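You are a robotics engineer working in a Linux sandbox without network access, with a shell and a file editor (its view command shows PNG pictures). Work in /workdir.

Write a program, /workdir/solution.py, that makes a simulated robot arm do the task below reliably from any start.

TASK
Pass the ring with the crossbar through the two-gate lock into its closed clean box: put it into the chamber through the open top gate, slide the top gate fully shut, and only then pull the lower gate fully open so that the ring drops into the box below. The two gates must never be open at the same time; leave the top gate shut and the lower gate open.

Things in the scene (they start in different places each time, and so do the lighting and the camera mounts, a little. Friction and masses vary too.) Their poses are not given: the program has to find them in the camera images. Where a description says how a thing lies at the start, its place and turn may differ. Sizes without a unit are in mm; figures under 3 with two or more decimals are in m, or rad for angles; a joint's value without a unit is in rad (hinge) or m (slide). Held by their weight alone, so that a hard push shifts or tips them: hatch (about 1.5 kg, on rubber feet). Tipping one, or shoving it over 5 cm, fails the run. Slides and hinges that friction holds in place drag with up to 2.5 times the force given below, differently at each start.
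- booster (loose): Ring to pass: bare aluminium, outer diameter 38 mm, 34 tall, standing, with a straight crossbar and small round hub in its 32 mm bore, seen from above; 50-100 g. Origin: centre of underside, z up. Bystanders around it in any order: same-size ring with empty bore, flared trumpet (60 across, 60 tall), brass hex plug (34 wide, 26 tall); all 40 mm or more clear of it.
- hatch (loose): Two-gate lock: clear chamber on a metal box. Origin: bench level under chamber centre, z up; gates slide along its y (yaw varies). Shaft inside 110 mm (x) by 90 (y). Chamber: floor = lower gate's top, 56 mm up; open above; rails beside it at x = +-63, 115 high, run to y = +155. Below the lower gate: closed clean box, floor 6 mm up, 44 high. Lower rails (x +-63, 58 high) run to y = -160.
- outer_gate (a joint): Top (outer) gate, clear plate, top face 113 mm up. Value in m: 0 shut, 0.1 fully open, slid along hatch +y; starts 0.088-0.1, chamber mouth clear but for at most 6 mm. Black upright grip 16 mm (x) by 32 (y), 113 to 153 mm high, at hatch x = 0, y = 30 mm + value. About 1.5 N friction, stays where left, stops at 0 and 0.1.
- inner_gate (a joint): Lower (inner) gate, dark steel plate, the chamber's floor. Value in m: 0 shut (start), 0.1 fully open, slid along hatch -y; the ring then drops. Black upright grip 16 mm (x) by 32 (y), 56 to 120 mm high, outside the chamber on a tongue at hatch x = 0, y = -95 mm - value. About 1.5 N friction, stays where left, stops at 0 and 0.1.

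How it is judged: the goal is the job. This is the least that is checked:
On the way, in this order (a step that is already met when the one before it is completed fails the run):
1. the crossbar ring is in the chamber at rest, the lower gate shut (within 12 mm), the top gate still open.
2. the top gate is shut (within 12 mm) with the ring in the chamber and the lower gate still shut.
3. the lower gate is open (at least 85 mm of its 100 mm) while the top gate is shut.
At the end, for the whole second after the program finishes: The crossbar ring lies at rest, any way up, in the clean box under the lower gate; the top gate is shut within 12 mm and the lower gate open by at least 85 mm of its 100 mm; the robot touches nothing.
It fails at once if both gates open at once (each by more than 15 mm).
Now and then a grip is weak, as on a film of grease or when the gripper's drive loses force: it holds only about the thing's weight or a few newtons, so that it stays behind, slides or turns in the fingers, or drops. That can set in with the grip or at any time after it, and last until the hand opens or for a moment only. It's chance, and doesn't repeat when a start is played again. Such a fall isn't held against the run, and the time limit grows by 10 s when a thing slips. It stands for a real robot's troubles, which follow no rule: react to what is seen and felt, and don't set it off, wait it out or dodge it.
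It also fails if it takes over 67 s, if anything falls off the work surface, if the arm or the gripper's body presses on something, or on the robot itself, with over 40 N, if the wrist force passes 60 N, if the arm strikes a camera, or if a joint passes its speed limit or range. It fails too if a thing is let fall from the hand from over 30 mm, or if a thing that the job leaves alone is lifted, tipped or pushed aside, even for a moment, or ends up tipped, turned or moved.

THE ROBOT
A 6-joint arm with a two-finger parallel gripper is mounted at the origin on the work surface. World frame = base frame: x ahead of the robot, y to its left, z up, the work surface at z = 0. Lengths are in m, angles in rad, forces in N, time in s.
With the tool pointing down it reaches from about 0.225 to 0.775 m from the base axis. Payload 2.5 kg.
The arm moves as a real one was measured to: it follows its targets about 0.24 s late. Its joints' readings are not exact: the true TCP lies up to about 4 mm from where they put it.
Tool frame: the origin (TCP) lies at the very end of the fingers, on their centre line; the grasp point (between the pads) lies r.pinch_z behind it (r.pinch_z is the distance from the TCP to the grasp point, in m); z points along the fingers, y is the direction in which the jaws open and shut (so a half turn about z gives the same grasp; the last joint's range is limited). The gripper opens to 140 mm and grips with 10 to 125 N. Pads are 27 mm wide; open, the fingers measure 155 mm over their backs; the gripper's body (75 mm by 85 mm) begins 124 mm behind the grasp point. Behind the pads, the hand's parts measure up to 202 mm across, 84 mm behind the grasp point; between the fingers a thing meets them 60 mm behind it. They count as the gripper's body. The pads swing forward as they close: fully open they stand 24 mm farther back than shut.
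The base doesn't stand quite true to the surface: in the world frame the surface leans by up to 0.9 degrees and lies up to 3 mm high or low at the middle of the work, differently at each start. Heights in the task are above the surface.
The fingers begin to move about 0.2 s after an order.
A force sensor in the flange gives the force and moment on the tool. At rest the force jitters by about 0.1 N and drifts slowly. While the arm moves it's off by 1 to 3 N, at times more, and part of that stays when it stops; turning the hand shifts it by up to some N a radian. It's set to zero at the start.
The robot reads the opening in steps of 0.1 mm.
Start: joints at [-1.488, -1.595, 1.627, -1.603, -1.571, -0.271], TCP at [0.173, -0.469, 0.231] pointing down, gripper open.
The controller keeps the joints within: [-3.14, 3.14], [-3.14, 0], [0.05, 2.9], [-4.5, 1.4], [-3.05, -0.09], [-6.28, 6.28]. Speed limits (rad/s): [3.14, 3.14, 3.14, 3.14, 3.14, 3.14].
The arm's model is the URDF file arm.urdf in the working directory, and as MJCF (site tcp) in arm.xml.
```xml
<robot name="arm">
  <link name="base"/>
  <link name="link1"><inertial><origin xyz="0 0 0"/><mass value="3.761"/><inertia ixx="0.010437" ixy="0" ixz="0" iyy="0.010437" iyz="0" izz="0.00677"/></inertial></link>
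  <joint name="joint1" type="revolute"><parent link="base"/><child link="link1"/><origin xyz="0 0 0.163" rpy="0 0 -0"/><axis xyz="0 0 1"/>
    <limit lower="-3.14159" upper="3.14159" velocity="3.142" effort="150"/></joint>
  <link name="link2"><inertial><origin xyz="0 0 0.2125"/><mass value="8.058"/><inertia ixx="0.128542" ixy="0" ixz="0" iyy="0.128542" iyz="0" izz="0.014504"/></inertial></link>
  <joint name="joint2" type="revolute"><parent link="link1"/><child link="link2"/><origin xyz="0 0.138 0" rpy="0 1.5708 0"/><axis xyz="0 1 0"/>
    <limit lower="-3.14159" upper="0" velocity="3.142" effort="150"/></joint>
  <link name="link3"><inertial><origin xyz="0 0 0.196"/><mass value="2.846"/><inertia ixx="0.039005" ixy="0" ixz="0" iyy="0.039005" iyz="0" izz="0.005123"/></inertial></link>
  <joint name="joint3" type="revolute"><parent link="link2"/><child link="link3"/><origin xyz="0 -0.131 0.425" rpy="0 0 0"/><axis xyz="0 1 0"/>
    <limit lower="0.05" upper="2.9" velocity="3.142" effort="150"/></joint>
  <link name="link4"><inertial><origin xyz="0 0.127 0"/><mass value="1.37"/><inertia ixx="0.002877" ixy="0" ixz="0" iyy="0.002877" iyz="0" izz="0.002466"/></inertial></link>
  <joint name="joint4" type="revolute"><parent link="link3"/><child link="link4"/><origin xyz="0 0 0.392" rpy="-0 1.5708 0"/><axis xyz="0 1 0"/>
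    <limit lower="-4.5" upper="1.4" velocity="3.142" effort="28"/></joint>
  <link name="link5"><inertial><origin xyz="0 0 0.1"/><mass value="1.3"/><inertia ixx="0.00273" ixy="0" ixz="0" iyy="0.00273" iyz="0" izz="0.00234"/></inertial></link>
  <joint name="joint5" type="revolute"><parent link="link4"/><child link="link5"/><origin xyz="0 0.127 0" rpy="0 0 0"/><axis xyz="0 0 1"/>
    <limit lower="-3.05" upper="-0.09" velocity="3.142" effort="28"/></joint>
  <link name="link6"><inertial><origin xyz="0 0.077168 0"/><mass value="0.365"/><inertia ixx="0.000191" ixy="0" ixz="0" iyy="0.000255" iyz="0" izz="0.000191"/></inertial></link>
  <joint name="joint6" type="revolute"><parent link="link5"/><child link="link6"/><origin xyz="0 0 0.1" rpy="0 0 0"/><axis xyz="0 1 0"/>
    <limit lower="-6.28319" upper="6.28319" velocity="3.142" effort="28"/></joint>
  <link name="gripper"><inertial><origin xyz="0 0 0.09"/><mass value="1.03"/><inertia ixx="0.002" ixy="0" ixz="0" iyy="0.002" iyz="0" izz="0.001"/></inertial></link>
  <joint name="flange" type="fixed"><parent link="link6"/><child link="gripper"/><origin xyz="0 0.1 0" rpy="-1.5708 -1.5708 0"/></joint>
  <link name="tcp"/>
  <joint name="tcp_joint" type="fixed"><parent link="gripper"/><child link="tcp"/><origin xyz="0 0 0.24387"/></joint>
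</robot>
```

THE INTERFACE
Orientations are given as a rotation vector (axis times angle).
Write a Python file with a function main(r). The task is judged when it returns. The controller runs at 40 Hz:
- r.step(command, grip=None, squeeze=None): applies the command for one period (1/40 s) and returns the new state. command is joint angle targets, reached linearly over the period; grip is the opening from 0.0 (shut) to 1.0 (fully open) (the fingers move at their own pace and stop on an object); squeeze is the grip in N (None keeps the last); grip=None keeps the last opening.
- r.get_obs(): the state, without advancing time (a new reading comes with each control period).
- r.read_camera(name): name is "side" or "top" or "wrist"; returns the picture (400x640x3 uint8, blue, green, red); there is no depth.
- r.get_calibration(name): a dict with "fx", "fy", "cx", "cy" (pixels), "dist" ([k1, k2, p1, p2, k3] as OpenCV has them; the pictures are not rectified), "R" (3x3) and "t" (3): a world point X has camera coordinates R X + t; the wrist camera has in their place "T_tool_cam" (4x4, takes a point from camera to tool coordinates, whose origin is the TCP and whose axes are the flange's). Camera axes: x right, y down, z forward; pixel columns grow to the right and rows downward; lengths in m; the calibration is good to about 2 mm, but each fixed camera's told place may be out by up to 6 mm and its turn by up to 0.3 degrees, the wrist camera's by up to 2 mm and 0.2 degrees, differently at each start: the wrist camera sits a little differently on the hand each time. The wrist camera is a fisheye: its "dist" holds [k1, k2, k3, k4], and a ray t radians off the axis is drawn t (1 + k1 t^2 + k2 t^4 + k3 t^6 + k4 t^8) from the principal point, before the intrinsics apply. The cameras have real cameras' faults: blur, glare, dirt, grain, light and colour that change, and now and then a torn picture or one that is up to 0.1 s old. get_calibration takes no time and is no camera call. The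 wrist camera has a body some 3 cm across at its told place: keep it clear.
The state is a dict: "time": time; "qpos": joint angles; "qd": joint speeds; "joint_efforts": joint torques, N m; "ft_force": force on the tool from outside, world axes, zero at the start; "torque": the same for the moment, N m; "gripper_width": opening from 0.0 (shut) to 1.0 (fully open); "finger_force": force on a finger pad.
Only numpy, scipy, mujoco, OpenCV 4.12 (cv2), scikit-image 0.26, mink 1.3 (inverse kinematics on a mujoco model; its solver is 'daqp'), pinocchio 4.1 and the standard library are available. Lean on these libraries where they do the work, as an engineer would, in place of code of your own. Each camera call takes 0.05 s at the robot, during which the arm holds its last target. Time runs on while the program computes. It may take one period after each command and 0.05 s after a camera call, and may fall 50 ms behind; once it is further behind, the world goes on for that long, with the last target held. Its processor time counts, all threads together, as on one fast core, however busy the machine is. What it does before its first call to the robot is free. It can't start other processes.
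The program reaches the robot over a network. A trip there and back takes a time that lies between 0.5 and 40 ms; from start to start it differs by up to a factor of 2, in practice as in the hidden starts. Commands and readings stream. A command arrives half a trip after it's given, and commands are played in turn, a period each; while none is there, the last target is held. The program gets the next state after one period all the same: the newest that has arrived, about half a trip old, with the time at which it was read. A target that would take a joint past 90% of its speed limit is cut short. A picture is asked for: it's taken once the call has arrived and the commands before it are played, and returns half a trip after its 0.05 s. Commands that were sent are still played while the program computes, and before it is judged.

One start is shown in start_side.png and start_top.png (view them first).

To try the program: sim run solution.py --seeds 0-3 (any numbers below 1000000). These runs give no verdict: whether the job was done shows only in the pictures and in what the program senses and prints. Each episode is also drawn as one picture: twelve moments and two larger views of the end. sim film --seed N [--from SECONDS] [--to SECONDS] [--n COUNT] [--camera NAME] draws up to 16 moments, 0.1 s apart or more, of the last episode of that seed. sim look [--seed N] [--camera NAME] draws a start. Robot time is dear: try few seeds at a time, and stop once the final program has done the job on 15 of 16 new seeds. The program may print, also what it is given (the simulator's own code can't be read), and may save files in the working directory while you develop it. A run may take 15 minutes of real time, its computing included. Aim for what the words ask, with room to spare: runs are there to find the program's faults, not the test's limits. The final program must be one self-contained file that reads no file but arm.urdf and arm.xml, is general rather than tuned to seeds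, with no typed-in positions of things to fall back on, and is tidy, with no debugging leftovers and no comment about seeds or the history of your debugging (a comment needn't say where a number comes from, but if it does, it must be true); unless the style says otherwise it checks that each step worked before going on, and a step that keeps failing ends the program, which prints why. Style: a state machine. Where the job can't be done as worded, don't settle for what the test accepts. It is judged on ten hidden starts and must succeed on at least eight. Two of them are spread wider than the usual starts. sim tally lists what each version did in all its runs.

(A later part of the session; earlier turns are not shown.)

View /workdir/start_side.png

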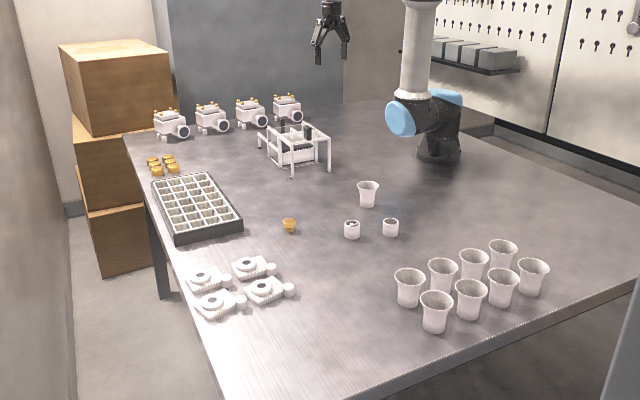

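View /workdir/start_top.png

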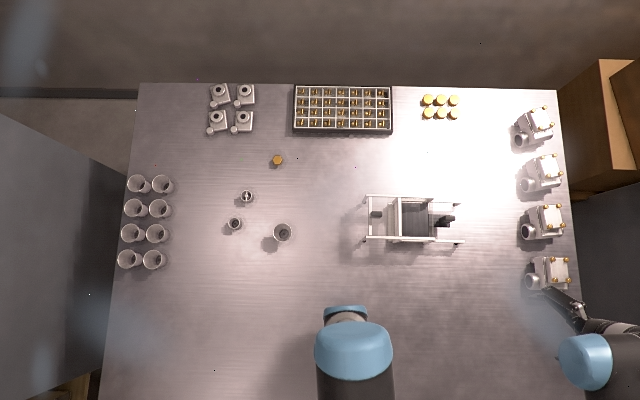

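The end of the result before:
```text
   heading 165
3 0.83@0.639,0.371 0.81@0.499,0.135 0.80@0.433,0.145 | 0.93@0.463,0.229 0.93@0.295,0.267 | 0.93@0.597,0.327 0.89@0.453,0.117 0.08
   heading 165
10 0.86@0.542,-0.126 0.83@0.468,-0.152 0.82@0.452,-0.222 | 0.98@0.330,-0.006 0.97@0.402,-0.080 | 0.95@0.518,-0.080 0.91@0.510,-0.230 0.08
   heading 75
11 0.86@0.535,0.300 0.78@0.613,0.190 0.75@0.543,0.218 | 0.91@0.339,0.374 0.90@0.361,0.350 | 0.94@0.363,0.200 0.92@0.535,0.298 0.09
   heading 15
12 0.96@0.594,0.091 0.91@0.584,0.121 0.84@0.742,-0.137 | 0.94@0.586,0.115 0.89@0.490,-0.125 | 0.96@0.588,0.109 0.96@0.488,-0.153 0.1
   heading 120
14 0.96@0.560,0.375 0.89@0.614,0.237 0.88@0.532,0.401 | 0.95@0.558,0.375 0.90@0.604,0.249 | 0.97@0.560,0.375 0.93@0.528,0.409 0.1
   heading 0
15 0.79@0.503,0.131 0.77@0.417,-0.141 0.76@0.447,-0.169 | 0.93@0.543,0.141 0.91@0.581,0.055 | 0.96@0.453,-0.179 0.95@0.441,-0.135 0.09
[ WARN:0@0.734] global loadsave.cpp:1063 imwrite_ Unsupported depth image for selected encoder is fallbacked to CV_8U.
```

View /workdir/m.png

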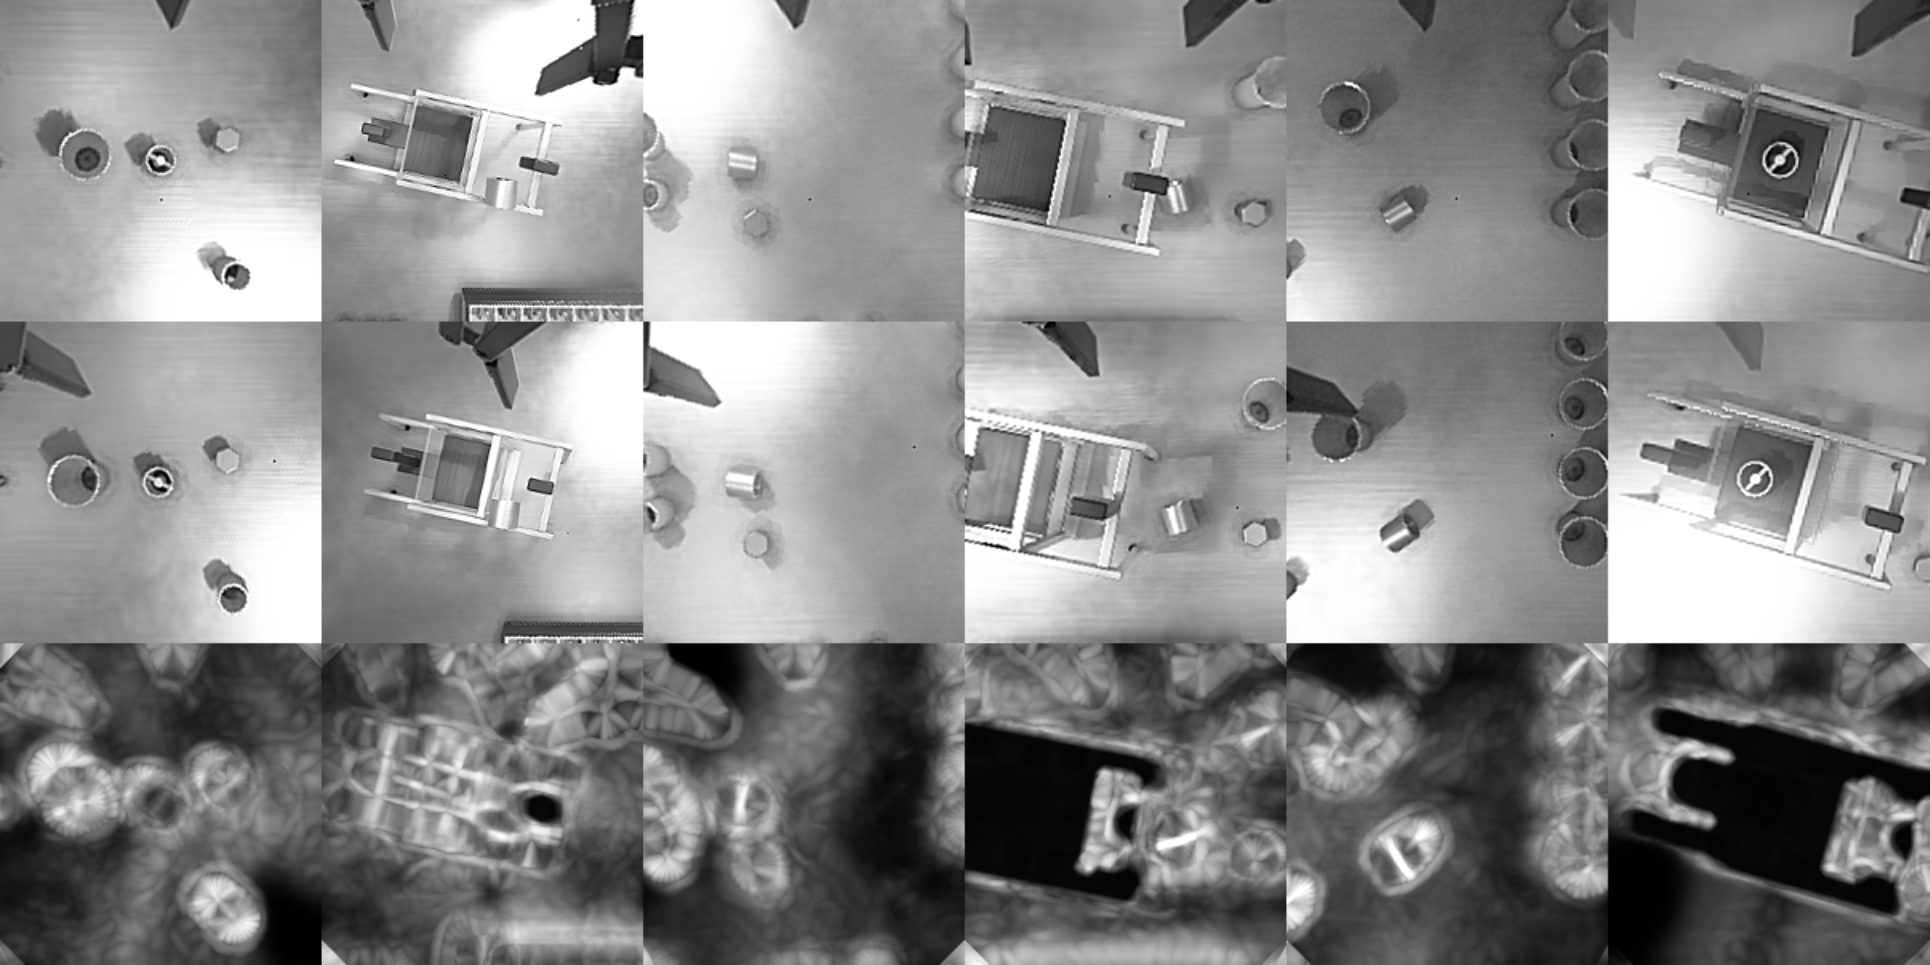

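```bash
cd /workdir; python - <<'E'
exec(open('dev/ed.py').read())
s=open('dev/vis.py').read()
s=between(s,"def lying_score","def unhidden",'''def lying_score(view, points, step):
    """How much each grid point looks like the middle of the ring on its side, for each heading of its axis.

    The ring shows as a band that is bright in the middle and darker on both flanks, is even along
    its axis, and stops short at both ends.
    """
    plane = view.sample(points, view.smooth)
    rows, columns = plane.shape
    size = int(np.hypot(rows, columns))

    def mean(image, along, across):
        return cv2.blur(image, (round(across / step) | 1, round(along / step) | 1))

    def at(image, along, across):
        return np.roll(image, (-round(along / step), -round(across / step)), (0, 1))

    scores = []
    for heading in HEADINGS:
        turn = cv2.getRotationMatrix2D(((columns - 1) / 2, (rows - 1) / 2), -np.degrees(heading), 1)
        turn[:, 2] += ((size - columns) / 2, (size - rows) / 2)
        turned = cv2.warpAffine(plane, turn, (size, size), borderMode=cv2.BORDER_REPLICATE)
        profile = mean(turned, 0.021, step)
        unevenness = np.sqrt(abs(mean(mean(turned ** 2, 0.021, step) - profile ** 2, step, 0.034)))
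        middle, flank = mean(profile, step, 0.018), mean(profile, step, 0.006)
        end = mean(abs(at(turned, 0.004, 0) - at(turned, -0.004, 0)), step, 0.030)
        evidence = 1
        for side in (-1, 1):
            evidence = evidence * np.maximum(middle - at(flank, 0, side * 0.016), 0) * at(end, side * 0.018, 0)
        score = evidence ** 0.25 / (unevenness + 4)
        scores.append(cv2.warpAffine(score, turn, (columns, rows), flags=cv2.INTER_LINEAR | cv2.WARP_INVERSE_MAP))
    return np.array(scores)


''')
open('dev/vis.py','w').write(s)
s=open('dev/t8.py').read()
s=s.replace("M*300","M*60")
open('dev/t8.py','w').write(s)
E
python dev/t8.py
```

View /workdir/m.png

```text
   heading 45
3 2.55@0.463,0.347 1.89@0.463,0.155 1.24@0.615,0.341 | 2.70@0.471,0.145 2.46@0.463,0.347 | 2.82@0.465,0.149 2.64@0.463,0.347 0.11
   heading 165
10 4.96@0.544,-0.122 2.33@0.538,-0.196 2.18@0.492,-0.274 | 4.60@0.546,-0.124 3.26@0.520,-0.292 | 5.40@0.544,-0.122 3.52@0.512,-0.224 0.11
   heading 75
11 4.92@0.533,0.298 1.81@0.517,0.188 1.66@0.567,0.198 | 3.97@0.535,0.302 2.41@0.519,0.188 | 6.42@0.533,0.298 2.63@0.445,0.246 0.11
   heading 15
12 7.40@0.590,0.107 2.16@0.608,0.203 2.03@0.624,-0.005 | 5.10@0.592,0.107 3.43@0.456,0.197 | 9.57@0.588,0.107 4.16@0.606,-0.117 0.07
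   heading 120
14 8.55@0.558,0.375 1.82@0.318,0.635 1.61@0.328,0.591 | 8.20@0.558,0.375 3.22@0.328,0.591 | 9.29@0.558,0.373 2.92@0.422,0.261 0.07
   heading 75
15 2.75@0.429,-0.129 1.96@0.597,0.159 1.70@0.505,0.097 | 3.15@0.601,0.149 3.08@0.569,0.039 | 4.55@0.431,-0.131 3.94@0.433,-0.175 0.07
[ WARN:0@0.742] global loadsave.cpp:1063 imwrite_ Unsupported depth image for selected encoder is fallbacked to CV_8U.
```

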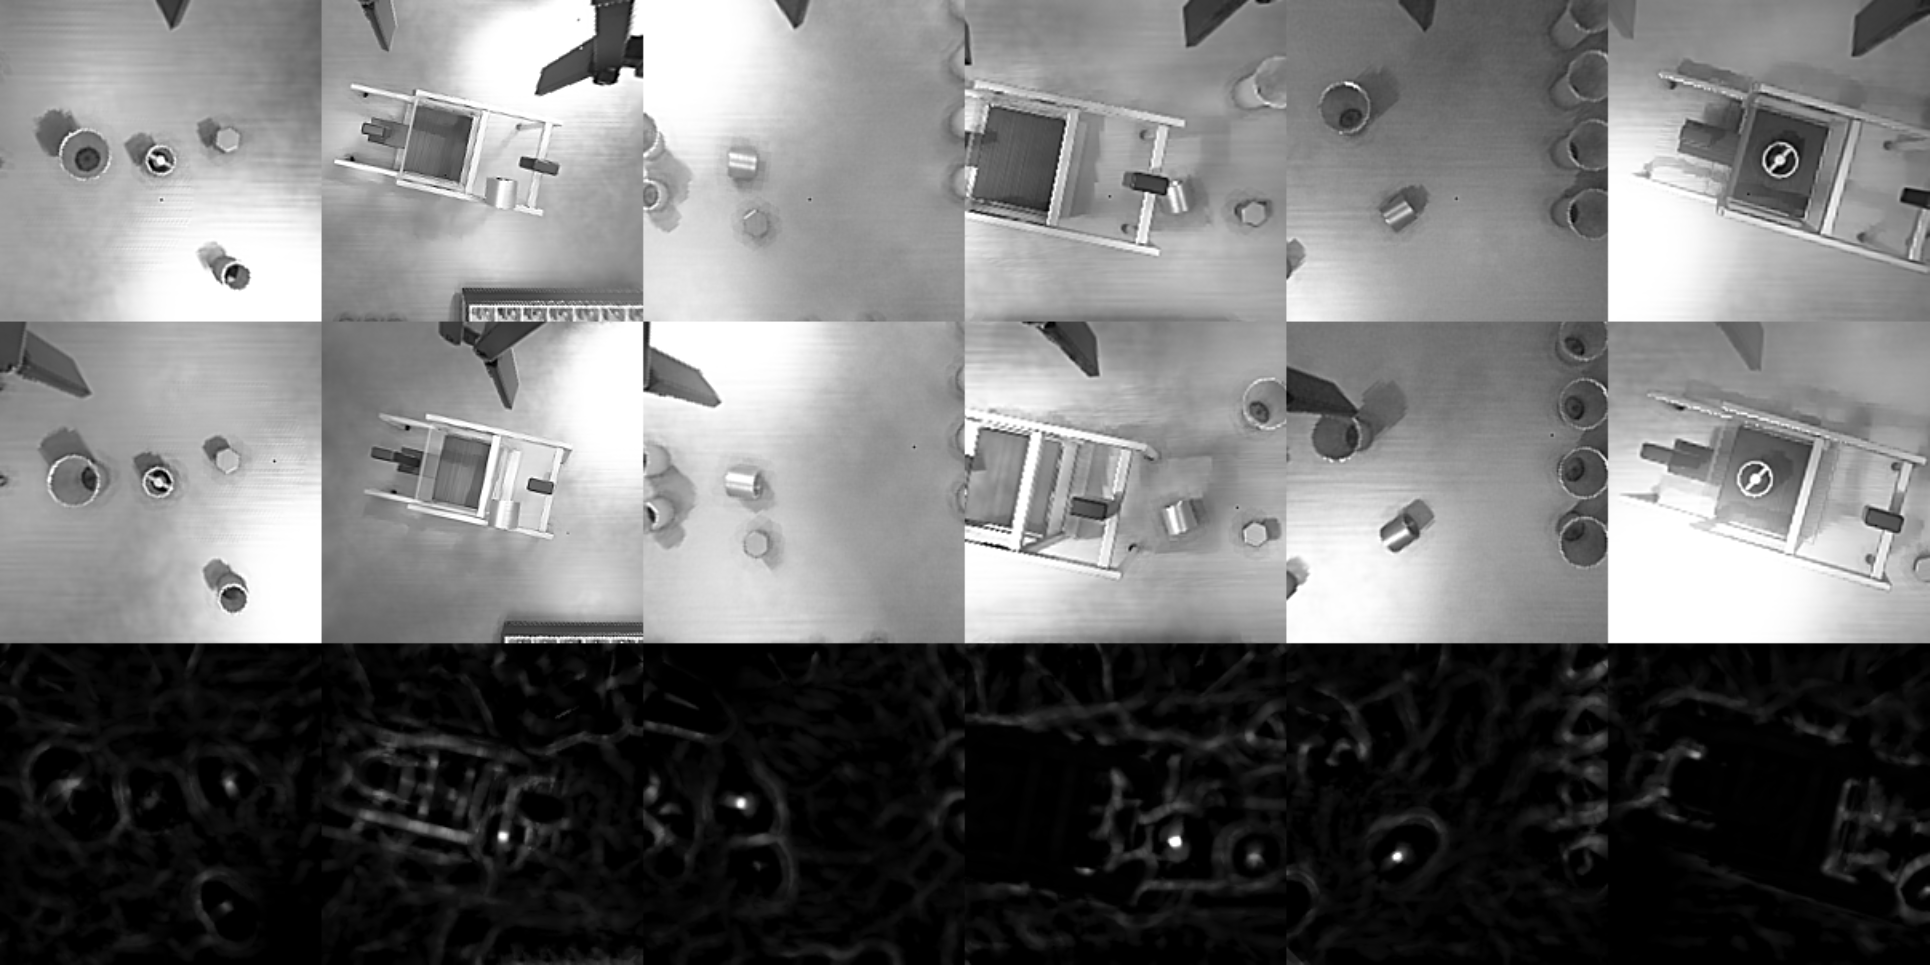

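```bash
cd /workdir; python - <<'E'
exec(open('dev/ed.py').read())
s=open('dev/head.py').read()
s=between(s,"# An upright cylinder","def rot_z",'''# A bystander, as an upright cylinder on the point `base`.
Part = namedtuple("Part", "base radius height")

# The ring on the point `base`, standing (heading None) or on its side.  Scores from 1 up are believed.
Sighting = namedtuple("Sighting", "score base heading")

# A hand pose: fingertip point, heading of the tool's x axis, and the fingers' forward tilt from straight down.
Pose = namedtuple("Pose", "tip yaw tilt")


class StepFailed(Exception):
    """A step went wrong; the machine goes on at the state named `resume`, or repeats the step."""

    def __init__(self, reason, resume=None):
        super().__init__(reason)
        self.resume = resume


''')
s=s[:s.index("def wrap")]+'''def tool_axes(yaw, tilt):
    c, s = np.cos(tilt), np.sin(tilt)
    return rot_z(yaw) @ np.array([[c, 0, s], [0, -1, 0], [s, 0, -c]])


def level_distance(a, b):
    return np.linalg.norm((a - b)[..., :2], axis=-1)


def fill_box(low, high, step):
    axes = [np.linspace(a, b, int((b - a) / step) + 2) for a, b in zip(low, high)]
    return np.stack(np.meshgrid(*axes), -1).reshape(-1, 3)


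'''
s=sub(s,"HEADINGS = np.radians(np.arange(0, 180, 15))\n","HEADINGS = np.radians(np.arange(0, 180, 15))\nSTEP = 0.002                # cell size of the maps in which rings are sought\n")
open('dev/head.py','w').write(s)

s=open('dev/vis.py').read()
s=between(s,"def fill_box","def line(","")
s=sub(s,"        self.fisheye = tool is not None\n        if self.fisheye:","        self.tool = tool\n        self.on_wrist = tool is not None\n        if self.on_wrist:").replace("if self.fisheye:","if self.on_wrist:")
s=sub(s,'''    radius = np.hypot(points[..., 0], points[..., 1])
    return points, (radius > REACH[0]) & (radius < REACH[1] + 0.02)
''','''    return points, in_reach(points)
''')
s=between(s,"def bench_grid","def argmax",'''def bench_grid(step):
    """A grid over the bench ahead of the robot."""
    return grid((REACH[1] / 2 + 0.1, 0, 0), (REACH[1] / 2 + 0.06, REACH[1]), step)


def in_reach(points):
    radius = level_distance(points, 0)
    return (radius > REACH[0]) & (radius < REACH[1] + 0.01)


def band_mean(image, inner, outer, step):
    """The mean of a map over a round band about each cell."""
    r = level_distance(grid(0, outer, step), 0)
    window = ((r >= inner) & (r <= outer)).astype(np.float32)
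    return cv2.filter2D(image, -1, window / window.sum())


''')
s=between(s,"def search_lock","class LockMatcher",'''def search_lock(view, rejected):
    """Rough pose of the lock as it starts: its edges, matched at every place and turn, about a dark plain floor."""
    step = 0.004
    points = bench_grid(step)
    allowed = in_reach(points)
    for lock in rejected:
        allowed &= level_distance(points, lock.world((0, 0, 0))) > 0.03
    shape = [fft.next_fast_len(n + 20) for n in allowed.shape]
    edges = np.vstack(lock_faces(Lock(0, 0, 0, 0), step, step))
    levels = []
    for z in (0.114, 0.057):
        plane = np.log(np.maximum(view.sample(points + z * UP, view.smooth), 0) + 20)
        along_x, along_y = np.gradient(plane)
        slope = along_x + 1j * along_y
        slope /= abs(slope) + 0.03
        levels.append((fft.fft2(slope, shape), edges[abs(edges[:, 2] - z) < 0.01]))
    darkness = band_mean(plane, 0.06, 0.10, step) - band_mean(plane, 0, 0.035, step)
    floor = np.clip(darkness, 0, 0.2) - 0.2 * band_mean(abs(slope), 0, 0.035, step)
    best = (-np.inf, None)
    for yaw in np.radians(np.arange(-180, 180, 3)):
        spectrum = 0
        for picture, rows in levels:
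            cells = np.round(rows[:, :3] @ rot_z(yaw).T / step).astype(int)
            template = np.zeros(shape, np.complex64)
            template[cells[:, 0], cells[:, 1]] = (rows[:, 3] + 1j * rows[:, 4]) * np.exp(1j * yaw)
            spectrum = spectrum + picture * fft.fft2(template).conj()
        match = fft.ifft2(spectrum).real[:allowed.shape[0], :allowed.shape[1]] / len(edges)
        score = (match + floor) * allowed
        cell = argmax(score)
        if score[cell] > best[0]:
            best = (score[cell], Lock(*points[cell], yaw))
    return best[1]


''')
s=sub(s,'''    def support(self, part):
        """Share of a part's edges that show in the picture, less the share that show reversed."""
        return np.mean(np.tanh(self.contrast(self.lock, 0.002)[self.part == part] / 6))
''','''    def support(self):
        """Share of the edges that show in the picture, less the share that show reversed, averaged over the parts."""
        shown = np.tanh(self.contrast(self.lock, 0.002) / 6)
        return np.mean([shown[self.part == part].mean() for part in np.unique(self.part)])
''')
s=sub(s,'''    lock = fit_lock(views, rough, ("x", "y", "z", "yaw"), gap=0.004)
''','''    matchers = [LockMatcher(view, rough) for view in views]
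    trials = [replace(rough, x=x, y=y) for x, y, _ in grid((rough.x, rough.y, 0), 0.018, 0.003).reshape(-1, 3)]
    lock = max(trials, key=lambda trial: sum(m.score(trial, 0.003) for m in matchers))
    lock = fit_lock(views, lock, ("x", "y", "z", "yaw"), gap=0.003)
''')
i=s.index("def lying_score");j=s.index("def unhidden");lying=s[i:j].replace("def lying_score(view, points, step):","def lying_score(view, points):").replace("view.sample(points, view.smooth)","view.sample(points + 0.028 * UP, view.smooth)").replace("step","STEP").replace("the middle of the ring on its side, for each heading of its axis","the resting place of the ring on its side, for each heading")
s=s[:s.index("def rim_score")]+'''def rim_score(view, points, radius, height, step=STEP):
    """How much each grid point looks like the foot of a tube: a bright rim around a darker bore."""
    r = level_distance(grid(0, radius + 0.002, step), 0)
    window = soft_step(radius - r) * soft_step(r - radius + 0.009)
    return correlate(view.sample(points + height * UP), window, [soft_step(r - radius + 0.0035)])


def ring_score(view, points, step=STEP):
    """How much each grid point looks like the foot of the standing ring: a rim with a bright bar and hub."""
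    patch = grid(0, RING_BORE, step)
    r = level_distance(patch, 0)
    bars = [np.maximum(soft_step(0.0058 - r), soft_step(0.0022 - abs(patch @ rot_z(angle)[0]))) for angle in HEADINGS]
    bar = correlate(view.sample(points + RING_HEIGHT * UP), soft_step(0.0135 - r), bars)
    rim = rim_score(view, points, RING_RADIUS, RING_HEIGHT, step)
    return np.cbrt(np.maximum(rim, 0) * np.maximum(bar, 0) ** 2) / 0.48


'''+lying.replace("(unevenness + 4)","(unevenness + 4) / 2.8")+'''def plug_score(view, points):
    blue, green, red = np.moveaxis(view.sample(points + PLUG_HEIGHT * UP, view.image).astype(np.float32), -1, 0)
    yellow = np.minimum(red, green + 20) - blue
    return (band_mean(yellow, 0, 0.014, STEP) - band_mean(yellow, 0.025, 0.04, STEP)) / 50


def isolation(view, points):
    """1 where a thing has bare bench around it, down to 0.5 amid clutter."""
    plane = np.log(np.maximum(view.sample(points + RING_HEIGHT * UP), 0) + 30)
    detail = abs(cv2.GaussianBlur(plane, (0, 0), 1) - cv2.GaussianBlur(plane, (0, 0), 3))
    return 1 - 0.5 * band_mean(np.clip((detail - 0.01) / 0.03, 0, 1), 0.028, 0.06, STEP)


def in_sight(view, points, lock):
    """1 where a ring on a grid point would show in a view, near 0 where the lock or the open hand is in the way."""
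    points = points + RING_HEIGHT * UP
    parts = lock.solid(0.004, plate=False)
    columns, rows = np.round(view.project(parts[parts[:, 2] > points[0, 0, 2] - 0.005])).astype(int)
    mask = np.zeros_like(view.grey)
    mask[np.clip(rows, 0, mask.shape[0] - 1), np.clip(columns, 0, mask.shape[1] - 1)] = 1
    hidden = view.sample(points, cv2.morphologyEx(mask, cv2.MORPH_CLOSE, np.ones((3, 3))))
    if view.on_wrist:
        eye, rays = view.cal["T_tool_cam"][:3, 3], (points - view.eye) @ view.tool[:3, :3]
        share = (0.014 - eye[0]) / np.minimum(rays[..., 0], -1e-6)
        side, back = abs(eye[1] + share * rays[..., 1]), -eye[2] - share * rays[..., 2]
        hidden[(side < 0.105) & (back > np.where(side > 0.055, 0.02, 0.10))] = 1
    return np.clip(1 - 3 * band_mean(hidden, 0, RING_RADIUS, STEP), 0.02, 1)


class Scene:
    """Score maps on a level grid, averaged over those of some views that have each place in sight."""

    def __init__(self, views, points, lock):
        self.views, self.points = views, points
        self.weights = [in_sight(view, points, lock) for view in views]
        self.free = in_reach(points) & ~lock.covers(points)

    def mean(self, measure, *args):
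        total = 0
        for view, weight in zip(self.views, self.weights):
            score = measure(view, self.points, *args)
            # The fixed camera's calibration may shift what it sees by a centimetre.
            total = total + weight * (score if view.on_wrist else ndimage.maximum_filter(score, 11, axes=(-2, -1)))
        return total / np.maximum(sum(self.weights), 1)

    def rule_out(self, spot, radius):
        self.free &= level_distance(self.points, spot) > radius

    def best(self, score):
        """The best free place in a map, or in a stack of maps with one for each heading."""
        cell = argmax(score * self.free)
        return Sighting(score[cell] * self.free[cell[-2:]], self.points[cell[-2:]],
                        HEADINGS[cell[0]] if score.ndim == 3 else None)

    def standing_ring(self):
        return self.best(self.mean(ring_score) * self.mean(isolation))

    def ring_any_way_up(self, scale=1.0):
        """The ring standing, upside down or on its side."""
        upright = np.maximum(self.mean(ring_score), self.mean(rim_score, RING_RADIUS, RING_HEIGHT) / 0.58)
        return max(self.best(upright * scale), self.best(self.mean(lying_score) * scale), key=lambda s: s.score)

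    def bystanders(self):
        """Plugs, trumpets and empty rings."""
        parts = []
        for score, radius, height in ((self.mean(plug_score), PLUG_RADIUS, PLUG_HEIGHT),
                                      (self.mean(rim_score, TRUMPET_RADIUS, TRUMPET_HEIGHT), TRUMPET_RADIUS, TRUMPET_HEIGHT),
                                      (self.mean(rim_score, RING_RADIUS, RING_HEIGHT), RING_RADIUS, RING_HEIGHT)):
            while (found := self.best(score)).score > 0.4:
                parts.append(Part(found.base, radius, height))
                self.rule_out(found.base, radius + 0.02)
        return parts


def fit_ring(views, guess):
    """The standing ring near a guess, to a millimetre, with its height triangulated."""
    step, margin = 0.001, 22
    best = Sighting(-np.inf, guess, None)
    for rise in np.arange(-0.009, 0.0091, 0.003):
        points = grid(guess + rise * UP, 0.018 + margin * step, step)
        score = np.mean([ring_score(view, points, step) for view in views], 0)[margin:-margin, margin:-margin]
        cell = argmax(score)
        if score[cell] > best.score:
            best = Sighting(score[cell], points[margin:, margin:][cell], None)
    return best


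'''
open('dev/vis.py','w').write(s)
E
cat > dev/arm.py <<'E'
# ---------------------------------------------------------------- the arm

class Arm:
    """Straight moves of the hand, its fingers, and pictures."""

    PERIOD = 0.025
    LEAD = 0.10             # targets lead by this long, which takes out part of the servo's lag
    JOINT_SPEED = 1.9
    STROKE = 0.140

    def __init__(self, robot):
        self.model = mujoco.MjModel.from_xml_path("arm.xml")
        self.data = mujoco.MjData(self.model)
        self.robot = robot
        self.calibration = {name: robot.get_calibration(name) for name in ("top", "wrist")}
        self.state = robot.get_obs()
        self.q = np.array(self.state["qpos"])
        tool = self.forward(self.q)
        self.pose = Pose(tool[:3, 3], np.arctan2(tool[1, 0], tool[0, 0]), 0.0)      # as last commanded
        self.forces = deque([np.array(self.state["ft_force"])], maxlen=8)
        self.grip, self.squeeze = 1.0, None
        self.watch = None       # called after every period; may raise StepFailed

    def forward(self, q):
        self.data.qpos[:] = q
        mujoco.mj_kinematics(self.model, self.data)
        tool = np.eye(4)
        tool[:3, :3], tool[:3, 3] = self.data.site("tcp").xmat.reshape(3, 3), self.data.site("tcp").xpos
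        return tool

    def inverse(self, pose, q):
        axes, jacobian = tool_axes(pose.yaw, pose.tilt), np.zeros((6, 6))
        for _ in range(20):
            tool = self.forward(q)
            error = np.r_[pose.tip - tool[:3, 3], cv2.Rodrigues(axes @ tool[:3, :3].T)[0].ravel()]
            if abs(error).max() < 2e-5:
                if np.all((q > self.model.jnt_range[:, 0] + 0.05) & (q < self.model.jnt_range[:, 1] - 0.05)):
                    return q
                break
            mujoco.mj_comPos(self.model, self.data)
            mujoco.mj_jacSite(self.model, self.data, jacobian[:3], jacobian[3:], self.data.site("tcp").id)
            q = q + np.linalg.solve(jacobian, error)
        raise StepFailed(f"{np.round(pose.tip, 3)} is out of reach")

    def joint_path(self, *poses):
        """Joint angles at twelve points along each straight leg from here through the poses."""
        path = [self.q]
        for start, goal in zip((self.pose, *poses), poses):
            for share in np.linspace(0, 1, 13)[1:]:
                path.append(self.inverse(between(start, goal, share), path[-1]))
        return path

    @property
    def position(self):
        return self.forward(self.state["qpos"])[:3, 3]

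    @property
    def opening(self):
        return self.state["gripper_width"] * self.STROKE

    @property
    def force(self):
        return np.mean(list(self.forces)[-2:], 0)

    def nearest_yaw(self, yaw, period=np.pi):
        """The yaw, give or take whole periods, that needs least turning without winding up the wrist."""
        options = yaw + period * np.arange(-4, 5)
        options = options[abs(options) < 1.25 * np.pi]
        return options[np.argmin(abs(options - self.pose.yaw))]

    def step(self, pose=None):
        """One control period towards a pose, or holding the last one."""
        q = self.q
        if pose is not None:
            q, self.pose = self.inverse(pose, q), pose
        self.state = self.robot.step(q + (q - self.q) * self.LEAD / self.PERIOD, self.grip, self.squeeze)
        self.q = q
        self.forces.append(np.array(self.state["ft_force"]))
        if self.watch:
            self.watch()

    def wait(self, seconds):
        for _ in range(round(seconds / self.PERIOD)):
            self.step()

    def settle(self):
        for _ in range(30):
            if abs(self.q - self.state["qpos"]).max() < 0.001:
                break
            self.step()

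    def stop(self):
        """Drops what is left of the motion and holds the present place."""
        self.pose = self.pose._replace(tip=self.position)
        self.q = self.inverse(self.pose, self.q)
        self.step()

    def move(self, goal, speed=0.5, guard=None, settle=True):
        """A smooth straight move; with a guard it fails if the force changes by that much."""
        start, rest = self.pose, np.mean(self.forces, 0)
        length = np.linalg.norm(goal.tip - start.tip)
        swing = 12 * abs(np.diff(self.joint_path(goal), axis=0)).max()
        seconds = max(1.6 * length / speed, 1.6 * swing / self.JOINT_SPEED, 1.8 * length ** 0.5, 0.9 * swing ** 0.5)
        count = int(seconds / self.PERIOD) + 2
        for i in range(1, count + 1):
            self.step(between(start, goal, (1 - np.cos(np.pi * i / count)) / 2))
            if guard and np.linalg.norm(self.force - rest) > guard:
                self.stop()
                raise StepFailed("the hand met something on its way")
        if settle:
            self.settle()

    def feel(self, direction, free, limit, threshold, fast, slow=0.008):
        """Moves fast for about `free`, then creeps on up to `limit`; True if it met resistance.

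        Resistance is a rise by `threshold` over the recent drag while creeping, or a hard push at any time.
        """
        start, rest = self.pose, np.mean(self.forces, 0)
        travelled, speed, drag = 0.0, 0.0, [0.0]
        while travelled < limit:
            speed = min(speed + 0.3 * self.PERIOD, fast, np.sqrt(slow ** 2 + 0.3 * max(free - travelled, 0)))
            travelled += speed * self.PERIOD
            self.step(start._replace(tip=start.tip + travelled * direction))
            drag.append((rest - self.force) @ direction)
            rise = drag[-1] - np.median(drag[-40:])
            if drag[-1] > 9 or (travelled > free - 0.004 and rise > threshold):
                self.stop()
                return True
        return False

    def approach(self, goal, depth, speed=0.5):
        """Moves along the fingers around a thing that begins `depth` short of the goal.

        It creeps past that point, in case a finger lands on the thing.
        """
        self.move(backed_off(goal, depth + 0.004), speed, guard=12, settle=False)
        self.wait(0.2)
        if self.feel(tool_axes(goal.yaw, goal.tilt)[:, 2], 0, 0.014, threshold=5, fast=0.02, slow=0.02):
            raise StepFailed("a finger landed on top of something")
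        self.move(goal, guard=10)

    def set_fingers(self, opening, squeeze=None):
        self.grip, self.squeeze = opening / self.STROKE, squeeze

    def fingers(self, opening, squeeze=None):
        """Moves the fingers and waits until they have stopped."""
        self.set_fingers(opening, squeeze)
        self.wait(0.25)
        history = []
        while len(history) < 60 and (len(history) < 5 or np.ptp(history[-5:]) > 0.0004):
            self.step()
            history.append(self.opening)

    def look(self, camera="wrist"):
        """The median of three pictures taken at rest, which takes out grain and torn frames."""
        self.wait(0.1)
        image = np.sort([self.robot.read_camera(camera) for _ in range(3)], 0)[1]
        self.state = self.robot.get_obs()
        return View(self.calibration[camera], image, self.forward(self.state["qpos"]) if camera == "wrist" else None)


def between(start, goal, share):
    return Pose(*(a + share * (b - a) for a, b in zip(start, goal)))


def backed_off(pose, distance):
    return pose._replace(tip=pose.tip - distance * tool_axes(pose.yaw, pose.tilt)[:, 2])


def raised(pose, height):
    """The pose drawn back along the fingers until their tips are at a height."""
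    return backed_off(pose, (height - pose.tip[2]) / np.cos(pose.tilt))


def clearance(pose, opening, obstacles):
    """Least gap between obstacle points and the room swept on the way in by the hand, and out by the ring."""
    x, y, z = ((obstacles - pose.tip) @ tool_axes(pose.yaw, pose.tilt)).T
    sections = ((0.000, 0.020 + 0.010 * np.sin(pose.tilt), 0.008),      # from this far behind the tips:
                (0.050, 0.020, 0.018),                                  # half thickness, width beyond each pad
                (0.076, 0.020, 0.030),
                (0.140, 0.040, 0.040))
    return min(np.linalg.norm(np.maximum([abs(x) - thick, abs(y) - opening / 2 - wide, z + begin], 0), axis=0).min()
               for begin, thick, wide in sections)


E
cat > dev/job.py <<'E'
# ---------------------------------------------------------------- the job

class Job:
    """The state machine.  Each state is a method that returns the next state's name or raises StepFailed."""

    TRIES = 4
    CRUISE = 0.185          # fingertip height that clears everything on the bench
    CARRY = 0.195           # the same with the ring hanging from the very tips
    RING_SQUEEZE = 25.0
    GATE_OPENING, GATE_SQUEEZE = 0.050, 40.0
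    GATE_TOLERANCE = 0.006
    LOCK_SUPPORT = 0.4      # share of its edges that must show for a measurement of the lock to count

    def __init__(self, robot):
        self.arm = Arm(robot)
        self.failures = Counter()
        self.survey = []        # views of the bench before anything is moved, the top camera's first
        self.lock = None
        self.false_locks = []
        self.ring = None        # latest Sighting
        self.false_rings = []
        self.bystanders = []
        self.lost_at = None
        self.hang = 0.0         # how far the held ring reaches below the fingertips

    def run(self):
        state = "find_lock"
        while state != "done":
            self.say(state)
            try:
                state = getattr(self, state)()
            except StepFailed as failure:
                self.say(f"{state} failed: {failure}")
                self.failures[state] += 1
                self.arm.watch = None
                self.rise()
                if self.failures[state] == self.TRIES:
                    self.say(f"giving up, as {state} keeps failing: {failure}")
                    return
                state = failure.resume or state
        self.say("done: the ring is in the clean box, the top gate shut and the lower gate open")

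    def say(self, text):
        print(f"{self.arm.state['time']:5.1f} s  {text}")

    # ---- looking

    def rise(self):
        if self.arm.pose.tip[2] < self.CRUISE - 0.001:
            self.arm.move(raised(self.arm.pose, self.CRUISE), settle=False)

    def camera_pose(self, spot, yaw):
        """The hand's pose with the wrist camera as nearly above a spot as the reach allows, and the camera's place."""
        offset = tool_axes(yaw, 0) @ self.arm.calibration["wrist"]["T_tool_cam"][:3, 3]
        tip = (spot - offset)[:2]
        radius = np.linalg.norm(tip)
        tip = np.r_[tip * np.clip(radius, REACH[0] + 0.04, REACH[1] - 0.03) / radius, self.CRUISE]
        return Pose(tip, yaw, 0.0), tip + offset

    def view_from(self, pose):
        self.rise()
        self.arm.set_fingers(Arm.STROKE)
        self.arm.move(pose)
        while self.arm.opening < 0.95 * Arm.STROKE and self.arm.state["qd"] is None:
            self.arm.step()
        return self.arm.look()

    def view_pair(self, spot):
        """Two wrist pictures of a spot, from well apart and with none of the lock in the way."""
        yaw = self.arm.nearest_yaw(np.arctan2(spot[1], spot[0]), 2 * np.pi)
        target = spot + RING_HEIGHT * UP
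        parts = self.lock.solid(0.008, plate=False) - target
        parts = parts[parts[:, 2] > 0]
        options = []
        for reach, angle in product((0.08, 0.13, 0.18), np.radians(np.arange(0, 360, 30))):
            pose, eye = self.camera_pose(spot + reach * rot_z(yaw + angle)[:, 0], yaw)
            ray = (eye - target) / (eye - target)[2]
            gap = level_distance(parts, np.outer(parts[:, 2], ray)).min(initial=1)
            hand_in_way = max(0, (eye - spot) @ rot_z(yaw)[:, 0] - 0.10)
            options.append((pose, 20 * min(gap, 0.024) - level_distance(eye, spot) - 5 * hand_in_way))

        def merit(pair):
            (a, merit_a), (b, merit_b) = pair
            baseline = level_distance(a.tip, b.tip)
            return merit_a + merit_b + 2 * min(baseline, 0.16) - 0.3 * (baseline + level_distance(a.tip, self.arm.pose.tip))

        return [self.view_from(pose) for pose, _ in max(permutations(options, 2), key=merit)]

    def gate_yaw(self):
        """The yaw with the jaws along the gates' travel and the camera on the side away from the base."""
        outward = rot_z(self.lock.yaw)[:2, 0] @ (self.lock.x, self.lock.y) > 0
        return self.arm.nearest_yaw(self.lock.yaw + (0 if outward else np.pi), 2 * np.pi)

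    def view_lock(self, y, attempt=0):
        """A wrist picture from above the lock's centre line; further attempts look from a little aside."""
        aside = 0.03 * ((attempt + 1) % 3 - 1)
        return self.view_from(self.camera_pose(self.lock.world((aside, y + aside, 0)), self.gate_yaw())[0])

    def measure_gate(self, view, gate):
        """Updates the lock's place and one gate's value; the other gate must still be where it was."""
        lock = read_gate([view], self.lock, gate)
        if LockMatcher(view, lock).support() < self.LOCK_SUPPORT:
            raise StepFailed("the lock does not show clearly")
        self.lock = lock
        self.say(f"the {gate.name} gate is {1000 * lock.value(gate):.0f} mm open")

    def ring_in_shaft(self, view, floor):
        """The best sighting of the ring on a floor inside the lock."""
        scene = Scene([view], grid(self.lock.world((0, 0, floor)), 0.1, STEP), self.lock)
        scene.weights = [1]
        scene.free = np.all(abs(self.lock.local(scene.points)[..., :2]) < np.subtract(CHAMBER_HALF, 0.014), axis=-1)
        return scene.ring_any_way_up()

    def search_fallen(self, views, spot, spread):
        """The best sighting of the dropped ring around a spot, on the bench or on the open top gate."""
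        bench = Scene(views, grid(np.r_[spot[:2], self.lock.z], spread + 0.04, STEP), self.lock)
        plate = Scene(views, grid(self.lock.world((0, self.lock.outer, TOP_PLATE)), 0.12, STEP), self.lock)
        plate.free &= np.all(abs(self.lock.local(plate.points) - (0, self.lock.outer, TOP_PLATE)) < 0.058, axis=-1)
        for part in self.bystanders:
            bench.rule_out(part.base, part.radius + 0.012)
        for scene, wrong in product((bench, plate), self.false_rings):
            scene.rule_out(wrong, 0.02)
        for scene in (bench, plate):
            scene.free &= level_distance(scene.points, spot) < spread
        return max(bench.ring_any_way_up(np.minimum(1.3 * bench.mean(isolation), 1)), plate.ring_any_way_up(),
                   key=lambda sighting: sighting.score)

    # ---- handling

    def plan_grasp(self):
        """The reachable grasp with most room around it; the hand tilts only to get under or past something."""
        arm, ring = self.arm, self.ring
        obstacles = [self.lock.solid(0.008)]
        for base, radius, height in self.bystanders:
            points = fill_box((-radius, -radius, 0), (radius, radius, height), 0.007)
            obstacles.append(base + points[level_distance(points, 0) < 1.1 * radius])
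        obstacles = np.vstack(obstacles)
        nearest = np.argsort(level_distance(obstacles, ring.base))[:2500]
        obstacles = obstacles[nearest]
        if ring.heading is None:
            yaws, rise = [(angle, 0) for angle in np.radians(np.arange(0, 360, 10))], 0.014
        else:
            yaws, rise = [(ring.heading + quarter * np.pi / 2 + skew, 0.004 * (quarter % 2) + 0.015 * abs(skew))
                          for quarter in range(4) for skew in (-0.25, 0, 0.25)], 0.011
        options = []
        for tilt in np.radians((0, 15, 25, 35, 45)):
            for (yaw, cost), opening in product(yaws, (0.064, 0.054)):
                tip = ring.base + rise * UP + np.sin(tilt) * (0.008 * UP + 0.004 * rot_z(yaw)[:, 0])
                pose = Pose(tip, arm.nearest_yaw(yaw, 2 * np.pi if tilt else np.pi), tilt)
                gap = clearance(pose, opening, obstacles)
                merit = (min(gap, 0.012) + 0.2 * min(gap, 0.035) + 0.3 * opening
                         - cost - 0.008 * tilt - 0.0005 * abs(pose.yaw - arm.pose.yaw))
                if gap > 0.003:
                    options.append((merit, pose, opening, gap))
            if any(gap > 0.015 and opening > 0.06 for _, _, opening, gap in options):
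                break
        for _, pose, opening, gap in sorted(options, key=lambda option: -option[0]):
            with suppress(StepFailed):
                arm.joint_path(raised(pose, self.CARRY), pose)
                return pose, opening, gap
        raise StepFailed("there is no room for the hand around the ring")

    def watch_ring(self):
        if self.arm.opening < 0.025:
            self.lost_at = self.arm.position
            raise StepFailed("the ring slipped out of the fingers", "find_fallen_ring")

    def slide(self, gate, value):
        """Slides a gate by its grip until its stop is felt.

        The fingers straddle the grip and one pad drives it.  Clamped, the grip would make the light lock
        follow the hand's path, which is never quite true to the rails, and lift it off its feet.
        """
        arm, lock = self.arm, self.lock
        # The slight downward slope makes the pad's friction press the lock onto the bench.
        direction = gate.sign * (1 if value else -1) * rot_z(lock.yaw)[:, 1] - 0.016 * UP
        play, depth = self.GATE_OPENING / 2 - GRIP_HALF[1], 0.020
        travel = abs(value - lock.value(gate)) + play
        grip = Pose(lock.world((0, lock.grip_y(gate), gate.top - depth)), self.gate_yaw(), 0.0)
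        arm.set_fingers(self.GATE_OPENING, self.GATE_SQUEEZE)
        arm.move(raised(grip, self.CRUISE))
        arm.approach(grip, depth)
        stopped = arm.feel(direction, travel - 0.004, travel + 0.005, threshold=2.0, fast=0.06)
        self.say(f"slid {1000 * (arm.pose.tip - grip.tip) @ direction:.0f} mm of {1000 * travel:.0f}, "
                 f"{'and felt the' if stopped else 'but felt no'} stop")
        arm.move(arm.pose._replace(tip=arm.pose.tip - play * direction), settle=False)
        self.rise()

    # ---- states

    def find_lock(self):
        self.survey = self.survey[:1] or [self.arm.look("top")]
        self.lock = search_lock(self.survey[0], self.false_locks)
        return "measure_lock"

    def measure_lock(self):
        views = [self.view_lock(y) for y in (-0.07, 0.09)]
        rough, self.lock = self.lock, locate_lock(views, self.lock)
        if np.mean([LockMatcher(view, self.lock).support() for view in views]) < self.LOCK_SUPPORT:
            self.false_locks.append(rough)
            raise StepFailed("the wrist camera sees no lock there", "find_lock")
        self.survey += views
        self.say(f"lock at ({self.lock.x:.3f}, {self.lock.y:.3f}, {self.lock.z:.3f}), yaw {self.lock.yaw:.2f}")
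        return "find_ring"

    def find_ring(self):
        if self.failures["find_ring"] == 1:
            self.survey.append(self.view_lock(0.26))        # looks in under the open top gate
        scene = Scene(self.survey, bench_grid(STEP) + self.lock.z * UP, self.lock)
        for wrong in self.false_rings:
            scene.rule_out(wrong, 0.03)
        guess = scene.standing_ring().base
        views = self.view_pair(guess)
        ring = fit_ring(views, guess)
        around = Scene(views, grid(ring.base, 0.28, STEP), self.lock)
        around.rule_out(ring.base, 0.04)
        if ring.score < max(1, around.standing_ring().score):
            self.survey += views
            self.false_rings.append(guess)
            raise StepFailed("a close look shows no crossbar ring there")
        # Glare can bias the triangulated height, so it is averaged with the bench's height under the lock.
        self.ring = ring._replace(base=np.r_[ring.base[:2], (ring.base[2] + 0.002 + self.lock.z) / 2])
        self.bystanders, self.false_rings = around.bystanders(), []
        self.say(f"ring at {np.round(self.ring.base, 3)}, score {ring.score:.1f}")
        return "pick_ring"

    def find_fallen_ring(self):
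        spot = np.r_[self.lost_at[:2], self.lock.z]
        if self.failures["find_fallen_ring"] or level_distance(spot, self.lock.world((0, 0, 0))) < 0.15:
            if self.ring_in_shaft(self.view_lock(0), CHAMBER_FLOOR).score > 1:
                return "check_chamber"
        views = self.view_pair(spot)
        ring = self.search_fallen(views, spot, 0.2 + 0.1 * self.failures["find_fallen_ring"])
        if ring.score < 1.3 or level_distance(ring.base, spot) > 0.05:
            guess = ring.base
            ring = self.search_fallen(self.view_pair(guess), guess, 0.04)
        if ring.score < 1:
            self.false_rings.append(ring.base)
            raise StepFailed("the dropped ring is not in sight")
        self.ring, self.false_rings = ring, []
        self.say(f"ring {'standing' if ring.heading is None else 'on its side'} at {np.round(ring.base, 3)}, "
                 f"score {ring.score:.1f}")
        return "pick_ring"

    def pick_ring(self):
        arm = self.arm
        self.lost_at = self.ring.base
        try:
            grasp, opening, gap = self.plan_grasp()
            self.say(f"grasp with a tilt of {np.degrees(grasp.tilt):.0f} degrees and {1000 * gap:.0f} mm of room")
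            arm.set_fingers(opening)
            arm.move(raised(grasp, self.CRUISE), settle=gap < 0.015)
            top = RING_HEIGHT if self.ring.heading is None else 2 * RING_RADIUS
            depth = (self.ring.base[2] + top - grasp.tip[2]) / np.cos(grasp.tilt) + RING_RADIUS * np.sin(grasp.tilt)
            arm.approach(grasp, depth, speed=0.5 if gap > 0.015 else 0.12)
        except StepFailed as failure:
            raise StepFailed(failure, "find_fallen_ring") from failure
        arm.fingers(0, self.RING_SQUEEZE)
        width, firm = arm.opening, arm.state["finger_force"] > self.RING_SQUEEZE / 2
        if not (0.028 < width < 0.044 and firm):
            arm.fingers(opening)
            raise StepFailed(f"no firm hold on the ring (fingers {1000 * width:.0f} mm apart)", "find_fallen_ring")
        self.hang = grasp.tip[2] - self.ring.base[2] + 0.008 * np.sin(grasp.tilt)
        return "place_ring"

    def place_ring(self):
        arm, lock = self.arm, self.lock
        arm.watch = self.watch_ring
        arm.move(raised(arm.pose, self.CARRY), settle=False)
        down = Pose(lock.world((0, -0.004, CHAMBER_FLOOR + self.hang)), arm.nearest_yaw(lock.yaw + np.pi / 2), 0.0)
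        arm.move(raised(down, self.CARRY), speed=0.35, settle=False)
        # The floor is felt for from well above, as the ring may have slid down in the fingers.
        arm.move(backed_off(down, 0.028))
        arm.wait(0.1)
        arm.feel(-UP, 0.022, 0.028 + self.hang - 0.005, threshold=2.5, fast=0.03)
        arm.watch = None
        arm.fingers(0.056)
        self.rise()
        return "check_chamber"

    def check_chamber(self):
        view = self.view_lock(0.02, self.failures["check_chamber"])
        self.measure_gate(view, OUTER)
        ring = self.ring_in_shaft(view, CHAMBER_FLOOR)
        if ring.score < 1:
            self.lost_at = self.lock.world((0, 0, 0))
            raise StepFailed("the ring does not show in the chamber",
                             "find_fallen_ring" if self.failures["check_chamber"] else None)
        self.say(f"ring in the chamber, score {ring.score:.1f}")
        return "shut_top_gate"

    def shut_top_gate(self):
        try:
            self.slide(OUTER, 0)
        except StepFailed as failure:
            raise StepFailed(failure, "check_top_gate") from failure
        return "check_top_gate"

    def check_top_gate(self):
        self.measure_gate(self.view_lock(-0.03, self.failures["check_top_gate"]), OUTER)
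        if self.lock.outer > self.GATE_TOLERANCE:
            raise StepFailed("the top gate is not shut", "shut_top_gate")
        return "open_lower_gate"

    def open_lower_gate(self):
        try:
            self.slide(INNER, GATE_TRAVEL)
        except StepFailed as failure:
            raise StepFailed(failure, "check_lower_gate") from failure
        return "check_lower_gate"

    def check_lower_gate(self):
        self.measure_gate(self.view_lock(-0.04, self.failures["check_lower_gate"]), INNER)
        if self.lock.inner < GATE_TRAVEL - self.GATE_TOLERANCE:
            raise StepFailed("the lower gate is not fully open", "open_lower_gate")
        return "check_box"

    def check_box(self):
        first = self.ring_in_shaft(self.view_lock(-0.04, self.failures["check_box"]), BOX_FLOOR)
        self.arm.wait(0.6)
        second = self.ring_in_shaft(self.arm.look(), BOX_FLOOR)
        if max(first.score, second.score) < 1:
            raise StepFailed("the ring does not show in the box")
        if level_distance(first.base, second.base) > 1.5 * STEP:
            raise StepFailed("the ring is still rolling")
        self.say(f"ring at rest in the box, score {second.score:.1f}")
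        return "done"


def main(r):
    Job(r).run()
E
python - <<'E'
exec(open('dev/ed.py').read())
s=open('dev/job.py').read()
s=between(s,"        while self.arm.opening < 0.95","        return self.arm.look()","")
open('dev/job.py','w').write(s)
s=open('dev/head.py').read()
s=sub(s,"from dataclasses import dataclass, replace\n","from contextlib import suppress\nfrom dataclasses import dataclass, replace\nfrom itertools import permutations, product\n")
open('dev/head.py','w').write(s)
s=open('dev/rec.py').read()
s=s.replace("s.target","s.pose.tip").replace("s.yaw","s.pose.yaw").replace("s.ring))","None if s.ring is None else s.ring.base))")
open('dev/rec.py','w').write(s)
E
cat > dev/t9.py <<'E'
exec(open('dev/lib.py').read())
exec(open('dev/arm.py').read()+open('dev/job.py').read())
for s in (0,1,2,3,4,5,6,7,8,10,11,12,13,14,15):
    V,R=loads(s);T=search_lock(V[0],[]);LV=V[1:3] if s!=13 else [V[1],V[4]];L=locate_lock(LV,T)
    T2=search_lock(V[0],[T]);t=time.time()
    sc=Scene([V[0]]+LV,bench_grid(STEP)+L.z*UP,L);g=sc.standing_ring();t=time.time()-t;sc.rule_out(g.base,.035);g2=sc.standing_ring()
    print(s,np.round([L.x,L.y,L.z,L.yaw,L.outer],3),'sup %.2f'%np.mean([LockMatcher(v,L).support() for v in LV]),'lead %.2f/%.2f'%(g.score,g2.score),g.base,'%.2fs'%t,end=' ')
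    if s!=13:
        W=V[3:5] if s!=11 else V[7:9];t=time.time();r=fit_ring(W,g.base);a=Scene(W,grid(r.base,.28,STEP),L);a.rule_out(r.base,.04)
        print('fit %.2f/%.2f'%(r.score,a.standing_ring().score),[p.radius for p in a.bystanders()],'%.2fs'%(time.time()-t),end=' ')
    J=Job.__new__(Job);J.lock=L
    print('empty %.2f %.2f'%tuple(J.ring_in_shaft(v,CHAMBER_FLOOR).score for v in LV),end=' ')
    if s in(1,2,4,5,6,7,8): print('ch %.2f box %.2f %.2f'%(J.ring_in_shaft(V[5],CHAMBER_FLOOR).score,J.ring_in_shaft(V[7],BOX_FLOOR).score,J.ring_in_shaft(V[8],BOX_FLOOR).score),end='')
    print()
E
python dev/t9.py
```

```text
0 [ 0.588 -0.158 -0.    -0.293  0.1  ] sup 0.84 lead 1.10/0.82 [ 0.5915  0.396  -0.0002] 1.26s fit 1.18/0.62 [0.02, 0.03, 0.03, 0.019, 0.019] 0.66s empty 0.85 0.89 
1 [ 0.443 -0.034 -0.001  0.267  0.093] sup 0.94 lead 1.25/0.66 [ 0.5275  0.304  -0.0008] 1.21s fit 1.60/0.64 [0.02, 0.03, 0.019, 0.019, 0.019, 0.019] 0.67s empty 0.85 0.88 ch 1.77 box 1.90 2.29
2 [ 0.6   -0.095 -0.003 -0.248  0.097] sup 0.91 lead 1.42/0.72 [ 0.5135  0.096  -0.0033] 1.22s fit 1.61/0.67 [0.02, 0.02, 0.02, 0.03, 0.019, 0.019, 0.019, 0.019] 0.70s empty 0.73 0.78 ch 1.69 box 1.00 1.47
3 [ 0.434 -0.105 -0.005  0.051  0.091] sup 0.95 lead 1.45/0.76 [ 0.4915  0.262  -0.0046] 1.16s fit 1.68/0.78 [0.02, 0.03, 0.03, 0.03, 0.019, 0.019] 0.67s empty 0.85 0.74 
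4 [ 0.572 -0.074 -0.    -0.253  0.097] sup 0.96 lead 1.29/0.65 [ 0.5715  0.308  -0.0002] 1.19s fit 1.47/0.57 [0.02, 0.03, 0.019] 0.66s empty 0.74 0.78 ch 1.56 box 2.34 3.97
5 [ 0.486 -0.122 -0.005 -0.132  0.09 ] sup 0.95 lead 1.34/0.65 [ 0.4815  0.342  -0.0052] 1.19s fit 1.65/0.68 [0.02, 0.03, 0.03, 0.03, 0.03, 0.019, 0.019, 0.019] 0.68s empty 1.33 0.80 ch 1.67 box 1.70 1.27
6 [ 0.518 -0.033  0.002 -0.079  0.101] sup 0.92 lead 1.45/0.89 [0.4495 0.228  0.0016] 1.18s fit 1.68/0.68 [0.02, 0.03, 0.019, 0.019] 0.65s empty 0.79 0.79 ch 1.58 box 1.34 1.76
7 [ 0.482 -0.187 -0.003 -0.163  0.092] sup 0.98 lead 1.36/0.58 [ 0.5055  0.188  -0.0025] 1.15s fit 1.71/0.64 [0.02, 0.03, 0.019, 0.019, 0.019] 0.65s empty 0.80 0.84 ch 1.71 box 2.65 3.40
8 [ 0.549 -0.127 -0.001  0.167  0.1  ] sup 0.92 lead 1.24/0.89 [ 0.4355  0.346  -0.0013] 1.05s fit 1.61/0.61 [0.02, 0.03, 0.019, 0.019] 0.60s empty 0.75 0.77 ch 1.73 box 1.70 2.50
10 [ 0.484 -0.197 -0.002 -0.213  0.096] sup 0.98 lead 1.43/0.73 [ 0.6355  0.176  -0.0022] 1.20s fit 1.64/0.65 [0.02, 0.02, 0.02, 0.02, 0.02, 0.03, 0.019, 0.019] 0.65s empty 0.74 0.84 
11 [ 0.498 -0.163 -0.003 -0.281  0.092] sup 0.58 lead 1.01/0.67 [ 0.5375  0.404  -0.0032] 1.20s fit 1.40/0.59 [0.02, 0.03, 0.03, 0.03, 0.03, 0.03, 0.019] 0.65s empty 0.80 1.19 
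12 [ 0.541 -0.083  0.002 -0.191  0.094] sup 0.96 lead 1.37/0.73 [0.5455 0.232  0.0019] 1.19s fit 1.57/0.52 [0.02, 0.03, 0.019, 0.019, 0.019] 0.67s empty 0.71 0.78 
13 [ 0.573 -0.023 -0.002 -0.147  0.092] sup 0.87 lead 0.82/0.79 [ 0.2375  0.584  -0.0022] 1.06s empty 0.75 0.77 
14 [ 0.52  -0.062 -0.001  0.218  0.098] sup 0.88 lead 1.28/0.88 [ 0.4935  0.448  -0.001 ] 1.00s fit 1.69/0.71 [0.02, 0.03, 0.03, 0.03, 0.03, 0.03, 0.019] 0.53s empty 0.85 0.85 
15 [ 0.49  -0.035 -0.005 -0.274  0.096] sup 0.91 lead 1.43/0.66 [ 0.6115  0.276  -0.0048] 1.05s fit 1.68/0.83 [0.02, 0.03, 0.019, 0.019, 0.019] 0.55s empty 0.76 0.91
```

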